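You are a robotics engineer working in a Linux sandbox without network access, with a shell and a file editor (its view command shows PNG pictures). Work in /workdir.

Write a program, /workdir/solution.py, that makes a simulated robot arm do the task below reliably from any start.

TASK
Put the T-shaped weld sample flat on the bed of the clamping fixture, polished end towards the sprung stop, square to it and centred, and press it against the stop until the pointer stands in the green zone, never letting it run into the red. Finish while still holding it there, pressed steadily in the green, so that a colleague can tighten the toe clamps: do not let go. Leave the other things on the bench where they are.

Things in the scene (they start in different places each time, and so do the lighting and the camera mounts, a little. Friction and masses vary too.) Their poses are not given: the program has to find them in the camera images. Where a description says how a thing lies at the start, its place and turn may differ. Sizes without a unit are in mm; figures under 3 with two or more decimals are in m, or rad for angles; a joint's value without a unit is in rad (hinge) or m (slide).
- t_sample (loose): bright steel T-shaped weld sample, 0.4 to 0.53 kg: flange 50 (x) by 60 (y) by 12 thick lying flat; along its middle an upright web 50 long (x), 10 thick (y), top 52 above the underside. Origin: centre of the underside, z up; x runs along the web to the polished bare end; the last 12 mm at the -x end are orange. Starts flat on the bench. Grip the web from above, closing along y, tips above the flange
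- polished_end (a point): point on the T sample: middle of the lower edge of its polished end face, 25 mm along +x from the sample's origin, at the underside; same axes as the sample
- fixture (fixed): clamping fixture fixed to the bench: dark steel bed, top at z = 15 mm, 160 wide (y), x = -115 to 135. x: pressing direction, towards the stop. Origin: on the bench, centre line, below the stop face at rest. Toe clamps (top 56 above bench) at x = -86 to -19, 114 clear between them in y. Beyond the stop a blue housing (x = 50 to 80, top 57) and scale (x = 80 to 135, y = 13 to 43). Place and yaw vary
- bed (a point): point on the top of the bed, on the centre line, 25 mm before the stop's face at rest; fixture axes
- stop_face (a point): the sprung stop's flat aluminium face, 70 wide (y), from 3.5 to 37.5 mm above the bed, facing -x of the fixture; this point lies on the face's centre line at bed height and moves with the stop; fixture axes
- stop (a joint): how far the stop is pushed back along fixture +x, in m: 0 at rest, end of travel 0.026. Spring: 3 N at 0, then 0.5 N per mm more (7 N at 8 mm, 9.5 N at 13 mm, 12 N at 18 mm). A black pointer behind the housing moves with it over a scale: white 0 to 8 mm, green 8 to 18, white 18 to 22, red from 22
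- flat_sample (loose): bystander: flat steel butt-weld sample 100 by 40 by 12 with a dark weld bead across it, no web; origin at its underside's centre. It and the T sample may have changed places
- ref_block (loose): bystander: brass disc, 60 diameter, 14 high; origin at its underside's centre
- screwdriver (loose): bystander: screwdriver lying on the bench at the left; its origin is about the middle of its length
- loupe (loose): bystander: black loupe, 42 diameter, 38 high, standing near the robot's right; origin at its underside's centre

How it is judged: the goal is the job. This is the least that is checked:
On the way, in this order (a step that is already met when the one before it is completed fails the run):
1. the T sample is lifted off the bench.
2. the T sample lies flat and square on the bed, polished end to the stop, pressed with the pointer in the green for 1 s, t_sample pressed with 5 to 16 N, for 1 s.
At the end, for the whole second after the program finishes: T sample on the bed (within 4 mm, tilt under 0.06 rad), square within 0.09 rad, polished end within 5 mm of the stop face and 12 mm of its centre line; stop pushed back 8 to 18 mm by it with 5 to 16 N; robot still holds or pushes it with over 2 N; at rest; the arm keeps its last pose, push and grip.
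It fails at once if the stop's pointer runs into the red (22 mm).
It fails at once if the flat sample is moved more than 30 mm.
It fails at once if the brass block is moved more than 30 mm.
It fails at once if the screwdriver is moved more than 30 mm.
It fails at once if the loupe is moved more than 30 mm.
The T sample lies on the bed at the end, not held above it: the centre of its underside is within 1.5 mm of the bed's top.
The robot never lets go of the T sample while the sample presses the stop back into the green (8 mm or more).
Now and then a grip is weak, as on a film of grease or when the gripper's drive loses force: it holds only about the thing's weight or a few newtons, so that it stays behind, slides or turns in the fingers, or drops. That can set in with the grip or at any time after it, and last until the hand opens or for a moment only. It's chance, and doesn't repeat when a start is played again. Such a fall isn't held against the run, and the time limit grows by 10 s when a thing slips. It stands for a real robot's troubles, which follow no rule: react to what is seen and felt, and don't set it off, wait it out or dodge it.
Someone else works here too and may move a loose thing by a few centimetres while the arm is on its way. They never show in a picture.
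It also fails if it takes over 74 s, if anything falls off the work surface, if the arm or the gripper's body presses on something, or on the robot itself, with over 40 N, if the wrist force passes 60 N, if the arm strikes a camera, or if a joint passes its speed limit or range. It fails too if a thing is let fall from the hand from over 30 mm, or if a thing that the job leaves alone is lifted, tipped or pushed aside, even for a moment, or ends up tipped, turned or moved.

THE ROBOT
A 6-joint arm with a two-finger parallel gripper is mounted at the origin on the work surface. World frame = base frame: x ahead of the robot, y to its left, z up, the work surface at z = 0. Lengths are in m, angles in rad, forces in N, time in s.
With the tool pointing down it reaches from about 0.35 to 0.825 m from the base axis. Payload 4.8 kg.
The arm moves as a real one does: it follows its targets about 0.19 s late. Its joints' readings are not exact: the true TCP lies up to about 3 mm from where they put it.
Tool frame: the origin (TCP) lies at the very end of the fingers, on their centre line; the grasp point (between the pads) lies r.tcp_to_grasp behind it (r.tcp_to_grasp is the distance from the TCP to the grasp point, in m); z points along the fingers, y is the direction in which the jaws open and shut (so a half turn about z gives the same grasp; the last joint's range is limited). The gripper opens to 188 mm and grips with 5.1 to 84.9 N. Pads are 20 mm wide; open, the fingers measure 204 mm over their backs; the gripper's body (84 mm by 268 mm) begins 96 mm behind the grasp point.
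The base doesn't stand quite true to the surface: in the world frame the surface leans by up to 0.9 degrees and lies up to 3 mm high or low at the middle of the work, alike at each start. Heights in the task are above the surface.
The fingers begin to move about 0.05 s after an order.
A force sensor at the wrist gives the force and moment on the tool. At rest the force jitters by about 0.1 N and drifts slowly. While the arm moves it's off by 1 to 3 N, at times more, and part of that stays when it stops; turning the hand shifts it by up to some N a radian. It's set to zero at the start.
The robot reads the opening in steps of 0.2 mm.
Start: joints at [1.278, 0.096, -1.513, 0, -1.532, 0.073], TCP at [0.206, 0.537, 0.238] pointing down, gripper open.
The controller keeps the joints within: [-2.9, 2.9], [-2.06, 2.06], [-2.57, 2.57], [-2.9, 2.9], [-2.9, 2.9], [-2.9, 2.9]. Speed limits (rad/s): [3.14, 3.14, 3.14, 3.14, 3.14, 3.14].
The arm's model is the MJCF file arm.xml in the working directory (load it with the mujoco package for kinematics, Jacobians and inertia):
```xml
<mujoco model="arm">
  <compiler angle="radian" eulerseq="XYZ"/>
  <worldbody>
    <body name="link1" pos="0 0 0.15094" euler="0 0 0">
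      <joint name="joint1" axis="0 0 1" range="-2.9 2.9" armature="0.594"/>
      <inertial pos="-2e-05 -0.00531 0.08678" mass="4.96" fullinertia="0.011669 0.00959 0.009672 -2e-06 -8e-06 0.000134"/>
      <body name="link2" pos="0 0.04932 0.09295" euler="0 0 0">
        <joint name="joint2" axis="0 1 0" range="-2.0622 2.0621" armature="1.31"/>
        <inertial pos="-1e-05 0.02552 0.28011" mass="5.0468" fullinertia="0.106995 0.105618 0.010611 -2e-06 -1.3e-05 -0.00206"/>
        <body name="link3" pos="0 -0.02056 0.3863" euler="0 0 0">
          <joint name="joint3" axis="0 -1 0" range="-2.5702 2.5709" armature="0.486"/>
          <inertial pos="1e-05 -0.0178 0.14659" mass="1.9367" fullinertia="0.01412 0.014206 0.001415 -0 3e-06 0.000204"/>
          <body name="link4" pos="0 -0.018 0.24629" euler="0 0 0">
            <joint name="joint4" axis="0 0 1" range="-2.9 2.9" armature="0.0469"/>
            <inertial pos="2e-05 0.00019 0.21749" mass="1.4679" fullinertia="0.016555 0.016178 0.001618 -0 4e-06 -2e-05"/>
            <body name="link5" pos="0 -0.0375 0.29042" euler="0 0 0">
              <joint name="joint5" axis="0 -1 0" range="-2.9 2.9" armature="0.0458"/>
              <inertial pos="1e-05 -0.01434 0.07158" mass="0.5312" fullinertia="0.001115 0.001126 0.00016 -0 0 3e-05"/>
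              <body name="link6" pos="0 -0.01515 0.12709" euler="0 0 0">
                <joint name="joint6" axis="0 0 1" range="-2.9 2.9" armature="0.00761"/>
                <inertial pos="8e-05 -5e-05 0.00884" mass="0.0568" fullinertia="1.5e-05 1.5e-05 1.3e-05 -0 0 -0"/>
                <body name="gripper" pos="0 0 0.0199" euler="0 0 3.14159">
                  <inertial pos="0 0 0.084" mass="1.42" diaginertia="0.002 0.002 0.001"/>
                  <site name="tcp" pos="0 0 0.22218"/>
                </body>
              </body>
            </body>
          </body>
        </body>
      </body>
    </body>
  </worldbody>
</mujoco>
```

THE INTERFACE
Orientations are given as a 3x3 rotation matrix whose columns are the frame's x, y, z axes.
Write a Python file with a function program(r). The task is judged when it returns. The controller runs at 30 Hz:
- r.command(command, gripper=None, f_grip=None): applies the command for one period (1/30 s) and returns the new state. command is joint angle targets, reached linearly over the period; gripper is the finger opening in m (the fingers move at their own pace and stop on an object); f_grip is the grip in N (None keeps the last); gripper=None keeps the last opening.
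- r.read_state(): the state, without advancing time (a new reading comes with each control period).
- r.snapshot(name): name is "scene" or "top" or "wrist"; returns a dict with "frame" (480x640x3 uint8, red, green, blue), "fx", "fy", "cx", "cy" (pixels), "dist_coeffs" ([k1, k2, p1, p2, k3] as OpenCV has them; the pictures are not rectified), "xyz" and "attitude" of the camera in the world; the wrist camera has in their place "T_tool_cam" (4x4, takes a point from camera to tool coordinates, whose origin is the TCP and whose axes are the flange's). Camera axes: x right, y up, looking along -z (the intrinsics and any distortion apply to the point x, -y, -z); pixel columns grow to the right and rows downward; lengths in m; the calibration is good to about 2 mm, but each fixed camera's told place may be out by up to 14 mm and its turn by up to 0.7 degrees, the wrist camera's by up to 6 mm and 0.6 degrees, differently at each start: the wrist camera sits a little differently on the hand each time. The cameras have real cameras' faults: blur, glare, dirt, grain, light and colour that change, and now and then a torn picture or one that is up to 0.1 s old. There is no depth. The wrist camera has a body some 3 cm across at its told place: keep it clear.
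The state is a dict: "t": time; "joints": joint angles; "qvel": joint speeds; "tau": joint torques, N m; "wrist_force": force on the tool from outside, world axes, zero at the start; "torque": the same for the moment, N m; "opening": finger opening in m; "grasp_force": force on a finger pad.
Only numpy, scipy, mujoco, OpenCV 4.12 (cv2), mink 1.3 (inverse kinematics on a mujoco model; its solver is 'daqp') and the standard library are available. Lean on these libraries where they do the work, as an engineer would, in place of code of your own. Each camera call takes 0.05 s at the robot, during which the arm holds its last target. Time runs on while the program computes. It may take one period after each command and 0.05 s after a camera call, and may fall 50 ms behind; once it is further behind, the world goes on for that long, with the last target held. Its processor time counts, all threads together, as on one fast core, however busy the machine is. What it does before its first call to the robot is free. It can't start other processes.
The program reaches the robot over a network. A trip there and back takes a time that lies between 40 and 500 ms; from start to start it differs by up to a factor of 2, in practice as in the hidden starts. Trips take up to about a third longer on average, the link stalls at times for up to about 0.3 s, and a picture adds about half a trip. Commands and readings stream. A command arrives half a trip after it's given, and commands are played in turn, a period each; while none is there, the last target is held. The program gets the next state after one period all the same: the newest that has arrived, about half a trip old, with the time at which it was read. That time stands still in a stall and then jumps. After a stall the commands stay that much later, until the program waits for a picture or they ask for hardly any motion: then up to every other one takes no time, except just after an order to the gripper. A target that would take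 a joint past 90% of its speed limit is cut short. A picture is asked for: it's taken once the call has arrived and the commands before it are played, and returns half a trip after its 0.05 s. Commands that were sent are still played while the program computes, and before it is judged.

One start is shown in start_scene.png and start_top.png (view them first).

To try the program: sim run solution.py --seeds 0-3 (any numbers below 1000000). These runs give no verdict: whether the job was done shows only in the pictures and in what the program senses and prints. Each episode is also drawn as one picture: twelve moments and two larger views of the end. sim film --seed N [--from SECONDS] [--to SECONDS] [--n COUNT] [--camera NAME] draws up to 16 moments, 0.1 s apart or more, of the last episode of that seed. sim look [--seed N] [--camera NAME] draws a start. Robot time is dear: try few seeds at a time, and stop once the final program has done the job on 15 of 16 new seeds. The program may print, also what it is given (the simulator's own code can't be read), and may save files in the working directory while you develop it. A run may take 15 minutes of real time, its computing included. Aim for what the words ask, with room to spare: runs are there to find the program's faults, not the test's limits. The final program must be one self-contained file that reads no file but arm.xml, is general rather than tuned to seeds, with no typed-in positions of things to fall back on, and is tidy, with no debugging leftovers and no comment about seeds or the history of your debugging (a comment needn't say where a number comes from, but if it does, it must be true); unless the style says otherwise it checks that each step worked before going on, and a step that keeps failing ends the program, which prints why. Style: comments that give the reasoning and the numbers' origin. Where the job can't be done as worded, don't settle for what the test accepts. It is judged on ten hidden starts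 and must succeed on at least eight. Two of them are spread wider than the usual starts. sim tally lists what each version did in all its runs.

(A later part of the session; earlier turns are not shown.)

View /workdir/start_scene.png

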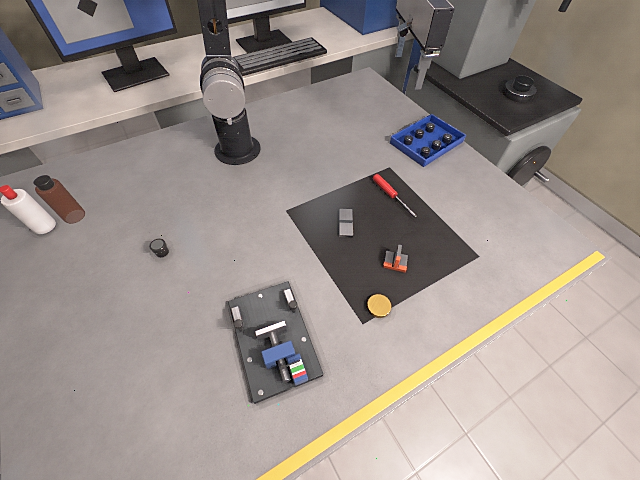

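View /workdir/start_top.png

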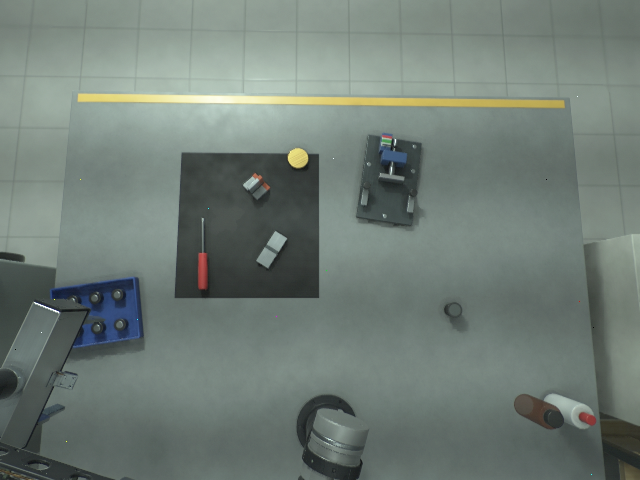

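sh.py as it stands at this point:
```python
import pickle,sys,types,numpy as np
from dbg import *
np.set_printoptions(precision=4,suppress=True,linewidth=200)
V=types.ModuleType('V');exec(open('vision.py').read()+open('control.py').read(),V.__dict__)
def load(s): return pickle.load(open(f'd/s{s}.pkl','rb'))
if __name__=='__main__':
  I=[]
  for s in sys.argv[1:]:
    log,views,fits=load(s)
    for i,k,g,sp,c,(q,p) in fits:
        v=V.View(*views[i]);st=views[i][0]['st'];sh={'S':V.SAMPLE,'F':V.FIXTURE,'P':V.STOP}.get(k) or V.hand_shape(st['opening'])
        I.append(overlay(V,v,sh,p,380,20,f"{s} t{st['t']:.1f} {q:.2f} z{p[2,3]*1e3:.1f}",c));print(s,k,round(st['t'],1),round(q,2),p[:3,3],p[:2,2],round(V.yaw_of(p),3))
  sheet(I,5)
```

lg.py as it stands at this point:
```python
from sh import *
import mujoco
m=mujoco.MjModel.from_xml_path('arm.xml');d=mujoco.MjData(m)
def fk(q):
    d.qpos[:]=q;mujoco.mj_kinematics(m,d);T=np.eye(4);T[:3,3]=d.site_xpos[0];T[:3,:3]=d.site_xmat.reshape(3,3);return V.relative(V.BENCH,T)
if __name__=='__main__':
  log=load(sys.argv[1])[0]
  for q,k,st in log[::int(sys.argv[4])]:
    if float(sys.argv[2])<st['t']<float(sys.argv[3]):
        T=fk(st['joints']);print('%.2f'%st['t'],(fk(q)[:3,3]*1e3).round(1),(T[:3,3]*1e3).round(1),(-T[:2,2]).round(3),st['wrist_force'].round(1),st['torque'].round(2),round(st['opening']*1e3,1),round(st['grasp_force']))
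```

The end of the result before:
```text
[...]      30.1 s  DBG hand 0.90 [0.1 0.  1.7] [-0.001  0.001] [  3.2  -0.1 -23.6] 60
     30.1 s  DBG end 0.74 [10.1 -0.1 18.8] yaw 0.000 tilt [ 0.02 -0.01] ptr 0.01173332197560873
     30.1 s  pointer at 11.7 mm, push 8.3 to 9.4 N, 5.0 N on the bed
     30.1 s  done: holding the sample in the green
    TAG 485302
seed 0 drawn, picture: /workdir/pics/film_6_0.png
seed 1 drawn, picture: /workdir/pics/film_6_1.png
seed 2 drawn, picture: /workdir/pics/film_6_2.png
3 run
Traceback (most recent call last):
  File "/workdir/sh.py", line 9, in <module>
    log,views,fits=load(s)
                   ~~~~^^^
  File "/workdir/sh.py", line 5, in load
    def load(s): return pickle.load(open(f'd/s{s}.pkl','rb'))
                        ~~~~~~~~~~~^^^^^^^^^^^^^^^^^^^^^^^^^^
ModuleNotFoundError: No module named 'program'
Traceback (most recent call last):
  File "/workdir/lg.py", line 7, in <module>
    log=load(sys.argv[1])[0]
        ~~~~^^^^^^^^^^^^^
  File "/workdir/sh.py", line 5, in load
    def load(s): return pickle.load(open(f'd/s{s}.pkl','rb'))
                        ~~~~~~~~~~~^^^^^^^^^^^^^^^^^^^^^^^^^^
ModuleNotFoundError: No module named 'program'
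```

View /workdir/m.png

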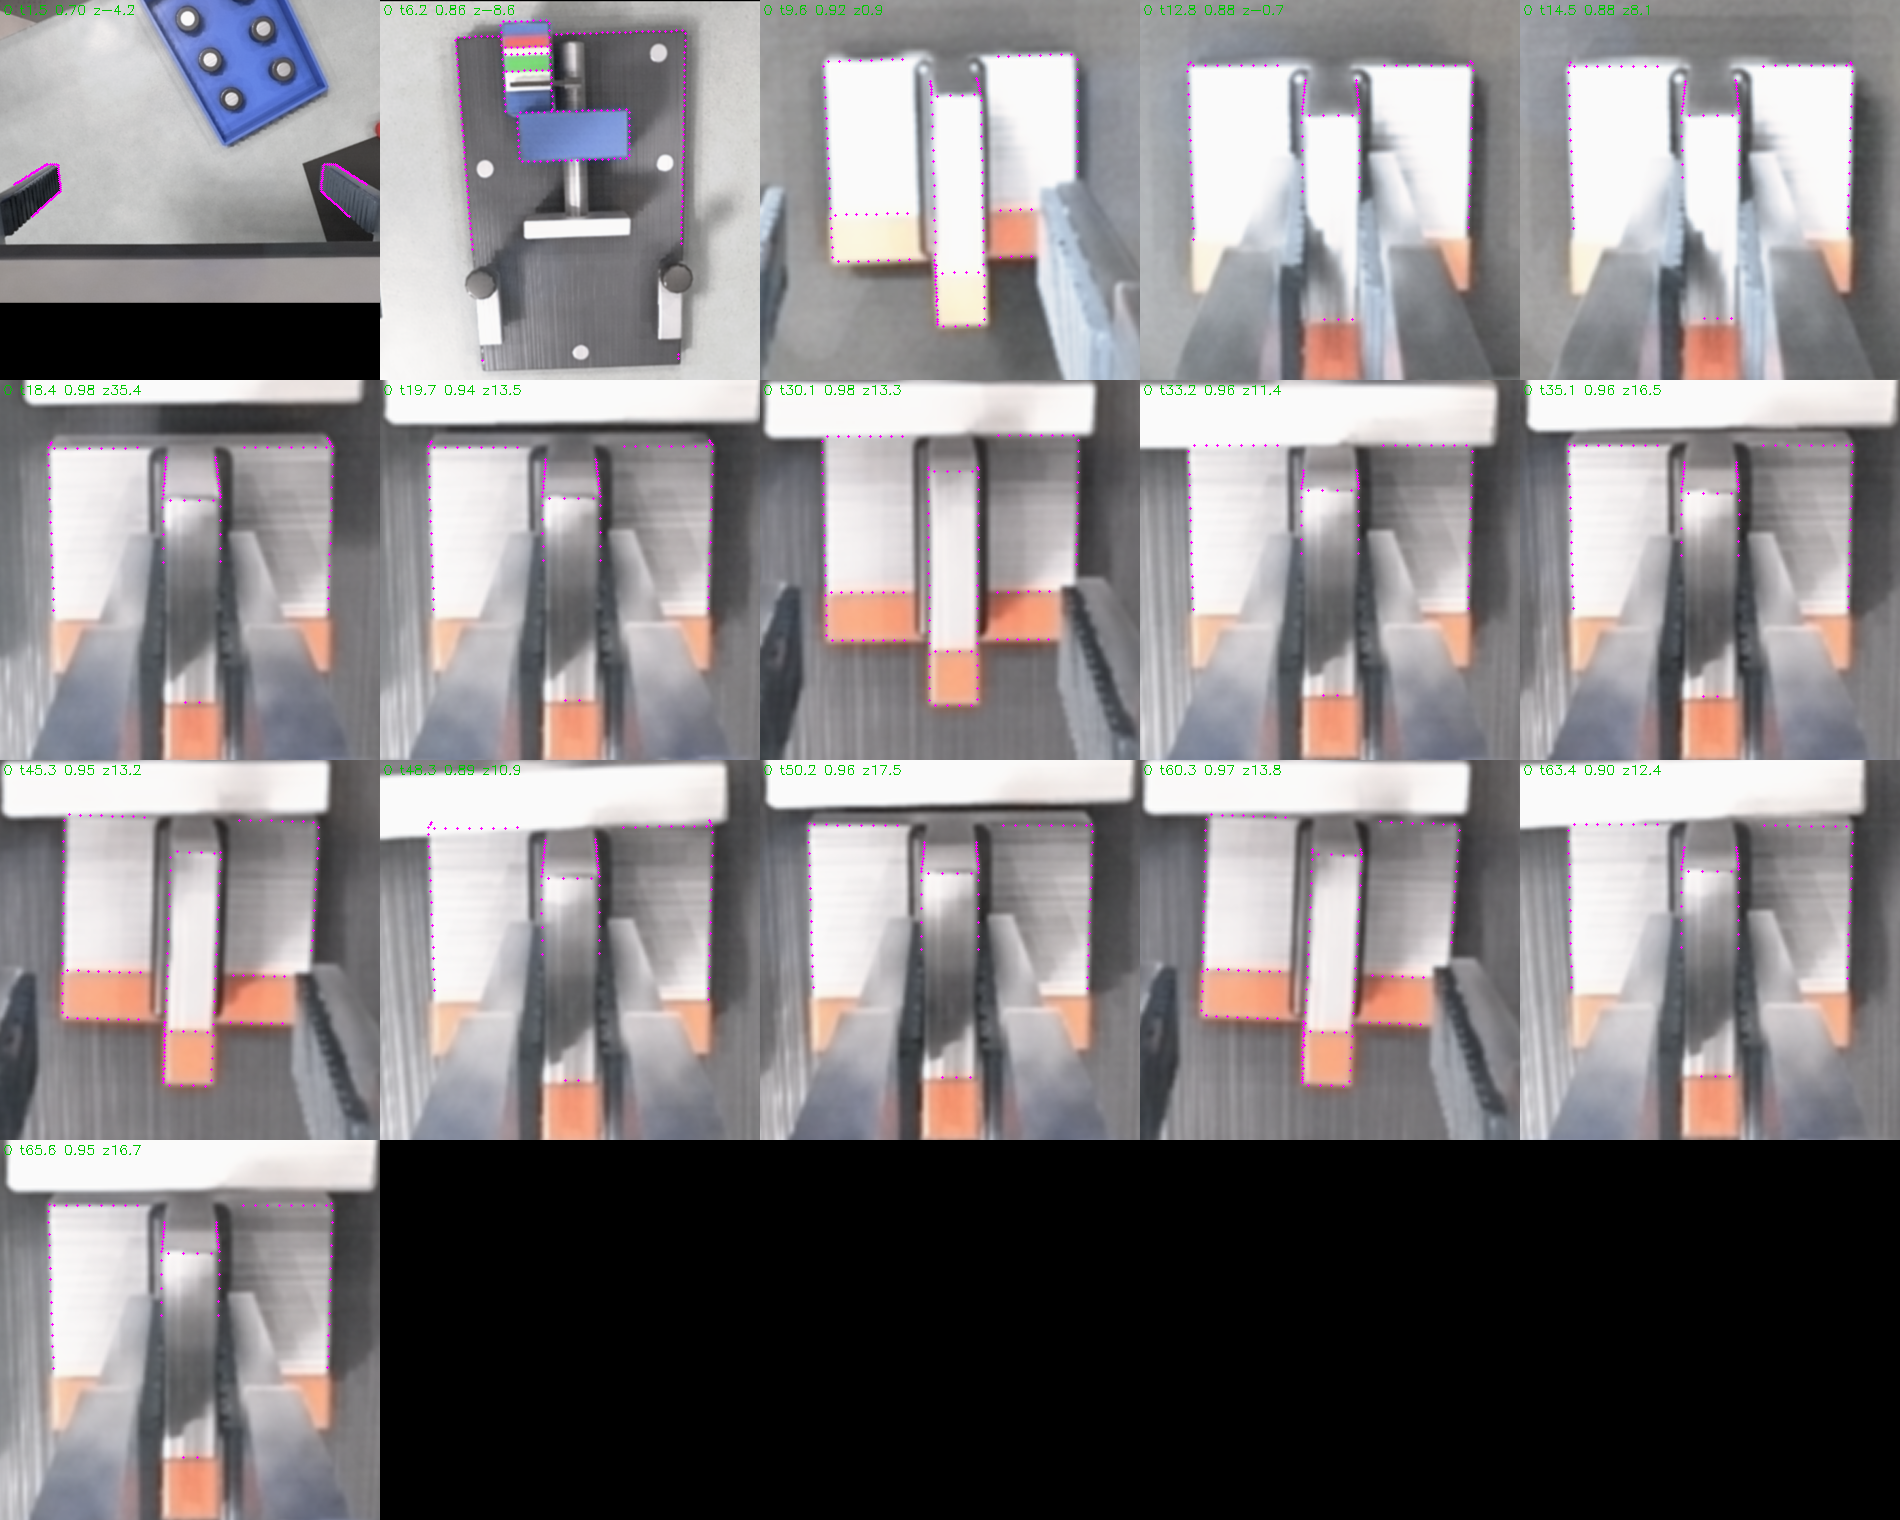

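```bash
cd /workdir; sed -i "s/^def load/sys.modules['program']=V\ndef load/" sh.py; python sh.py 1 2 >/dev/null; python lg.py 0 21 32 7
```

View /workdir/m.png

View /workdir/pics/film_6_1.png

```text
21.02 [ 563.6 -248.6   42.5] [ 562.2 -248.1   43.3] [ 0.003 -0.   ] [ 3.9 -5.5 -5.9] [-0.21 -0.1  -0.07] 9.6 60
21.27 [ 563.6 -248.6   41.3] [ 563.3 -248.5   43. ] [0.001 0.   ] [ 4.2 -5.7 -5.6] [-0.21 -0.09 -0.06] 9.6 60
21.48 [ 563.6 -248.6   40.2] [ 563.8 -248.7   42.4] [-0.     0.001] [ 4.  -5.5 -5.7] [-0.2  -0.1  -0.06] 9.6 60
21.73 [ 563.6 -248.6   39. ] [ 564.3 -248.9   41.6] [-0.001  0.001] [ 4.2 -5.5 -5.8] [-0.2  -0.1  -0.07] 9.6 60
21.96 [ 563.6 -248.6   37.8] [ 564.9 -249.1   41. ] [-0.002  0.001] [ 4.3 -5.3 -5.8] [-0.2  -0.09 -0.07] 9.6 60
22.19 [ 563.6 -248.6   36.7] [ 565.  -249.1   39.9] [-0.002  0.001] [ 4.3 -5.5 -6. ] [-0.22 -0.12 -0.07] 9.6 60
22.43 [ 563.6 -248.6   37.6] [ 564.3 -248.9   38.6] [-0.001  0.001] [ 3.9 -5.  -1.5] [-0.16  0.1  -0.09] 9.6 60
22.67 [ 563.6 -248.6   37.6] [ 564.5 -248.8   38.4] [-0.001  0.001] [ 2.3 -4.6  6.9] [-0.07  0.64 -0.1 ] 9.6 60
22.89 [ 564.1 -248.8   37.8] [ 564.5 -248.8   38.4] [-0.001  0.001] [ 2.5 -4.4  6.9] [-0.04  0.63 -0.09] 9.6 60
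23.13 [ 565.9 -249.3   38.2] [ 564.5 -248.8   38.4] [-0.001  0.002] [ 2.5 -4.5  6.8] [-0.06  0.64 -0.1 ] 9.6 60
23.36 [ 567.7 -249.8   38.7] [ 564.5 -248.8   38.3] [-0.001  0.002] [ 1.4 -4.1 11.4] [ 0.04  0.95 -0.12] 9.6 60
23.59 [ 569.5 -250.4   39.2] [ 565.6 -249.3   38.4] [0.    0.001] [ 1.6 -4.8 10.1] [-0.08  0.95 -0.09] 9.6 60
23.82 [ 571.2 -250.9   39.6] [ 567.1 -249.9   38.4] [0.001 0.001] [ 1.8 -5.2  8.4] [-0.15  0.86 -0.09] 9.6 60
24.06 [ 573.  -251.4   40.1] [ 568.7 -250.4   38.4] [0.001 0.001] [ 1.7 -5.2  6.2] [-0.18  0.77 -0.09] 9.6 60
24.06 [ 574.8 -252.    40.6] [ 568.7 -250.4   38.4] [0.001 0.001] [ 1.7 -5.2  6.2] [-0.18  0.77 -0.09] 9.6 60
24.52 [ 576.6 -252.5   41. ] [ 570.7 -251.1   38.4] [0.002 0.   ] [ 1.5 -5.4  5.4] [-0.18  0.79 -0.09] 9.6 60
24.76 [ 578.4 -253.    41.5] [ 570.8 -251.1   38.4] [ 0.005 -0.001] [-1.6 -4.2  6. ] [-0.04  1.29 -0.05] 9.6 60
24.98 [ 580.2 -253.6   42. ] [ 571.8 -251.6   38.4] [ 0.006 -0.001] [-1.5 -3.4  5.2] [ 0.14  1.28 -0.06] 9.6 60
25.23 [ 581.9 -254.1   42.4] [ 573.1 -252.    38.4] [ 0.007 -0.002] [-1.8 -3.1  4.2] [ 0.22  1.34 -0.06] 9.6 60
25.46 [ 583.7 -254.6   42.9] [ 574.4 -252.4   38.4] [ 0.008 -0.002] [-2.5 -2.5  3.2] [ 0.3   1.38 -0.04] 9.6 60
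25.69 [ 583.7 -254.6   43.2] [ 575.7 -252.8   38.5] [ 0.01  -0.003] [-3.2 -2.4  2.9] [ 0.33  1.45 -0.06] 9.6 60
25.93 [ 583.7 -254.6   43.6] [ 577.  -253.2   38.5] [ 0.011 -0.003] [-3.4 -2.2  2.2] [ 0.39  1.53 -0.05] 9.6 60
26.17 [ 583.7 -254.6   43.9] [ 577.4 -253.3   38.5] [ 0.012 -0.004] [-3.3 -2.4  0.7] [ 0.38  1.52 -0.06] 9.6 60
26.92 [ 584.7 -254.9   44. ] [ 577.4 -253.3   38.6] [ 0.012 -0.004] [-2.6 -3.2 -1.3] [ 0.26  1.35 -0.05] 9.6 60
27.18 [ 586.5 -255.5   44.1] [ 577.4 -253.3   38.6] [ 0.012 -0.004] [-2.5 -3.2 -1.3] [ 0.26  1.37 -0.05] 9.6 60
27.42 [ 588.3 -256.    44.1] [ 577.6 -253.4   38.6] [ 0.013 -0.004] [-3.2 -2.8 -1. ] [ 0.33  1.5  -0.07] 9.6 60
27.65 [ 589.8 -256.5   44.2] [ 578.8 -253.8   38.6] [ 0.013 -0.004] [-3.9 -2.1 -0.7] [ 0.48  1.62 -0.05] 9.6 60
27.88 [ 589.8 -256.5   44.3] [ 580.2 -254.2   38.6] [ 0.014 -0.005] [-4.7 -1.7 -0.5] [ 0.56  1.78 -0.04] 9.6 60
28.12 [ 589.8 -256.5   44.5] [ 581.6 -254.6   38.7] [ 0.015 -0.005] [-5.3 -1.4 -0. ] [ 0.61  1.92 -0.02] 9.6 60
28.33 [ 589.8 -256.5   44.6] [ 581.9 -254.7   38.7] [ 0.015 -0.005] [-5.3 -1.3 -0.5] [ 0.62  1.93 -0.04] 9.6 60
29.32 [ 589.8 -256.5   44.7] [ 581.9 -254.7   38.7] [ 0.015 -0.005] [-4.9 -1.7 -1.3] [ 0.59  1.87 -0.02] 9.6 60
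29.55 [ 589.8 -256.5   44.8] [ 581.9 -254.7   38.7] [ 0.015 -0.005] [-5.  -1.6 -1.4] [ 0.58  1.88 -0.03] 9.6 60
29.78 [ 589.8 -256.5   44.9] [ 581.9 -254.7   38.7] [ 0.015 -0.005] [-5.  -1.6 -1.4] [ 0.6   1.87 -0.04] 9.6 60
30.02 [ 589.8 -256.5   44.9] [ 581.9 -254.7   38.7] [ 0.015 -0.005] [-5.  -1.5 -1.3] [ 0.57  1.87 -0.03] 9.6 60
30.15 [ 589.8 -256.5   45. ] [ 581.9 -254.7   38.7] [ 0.015 -0.005] [-5.  -1.7 -1.3] [ 0.58  1.87 -0.02] 9.6 60
```

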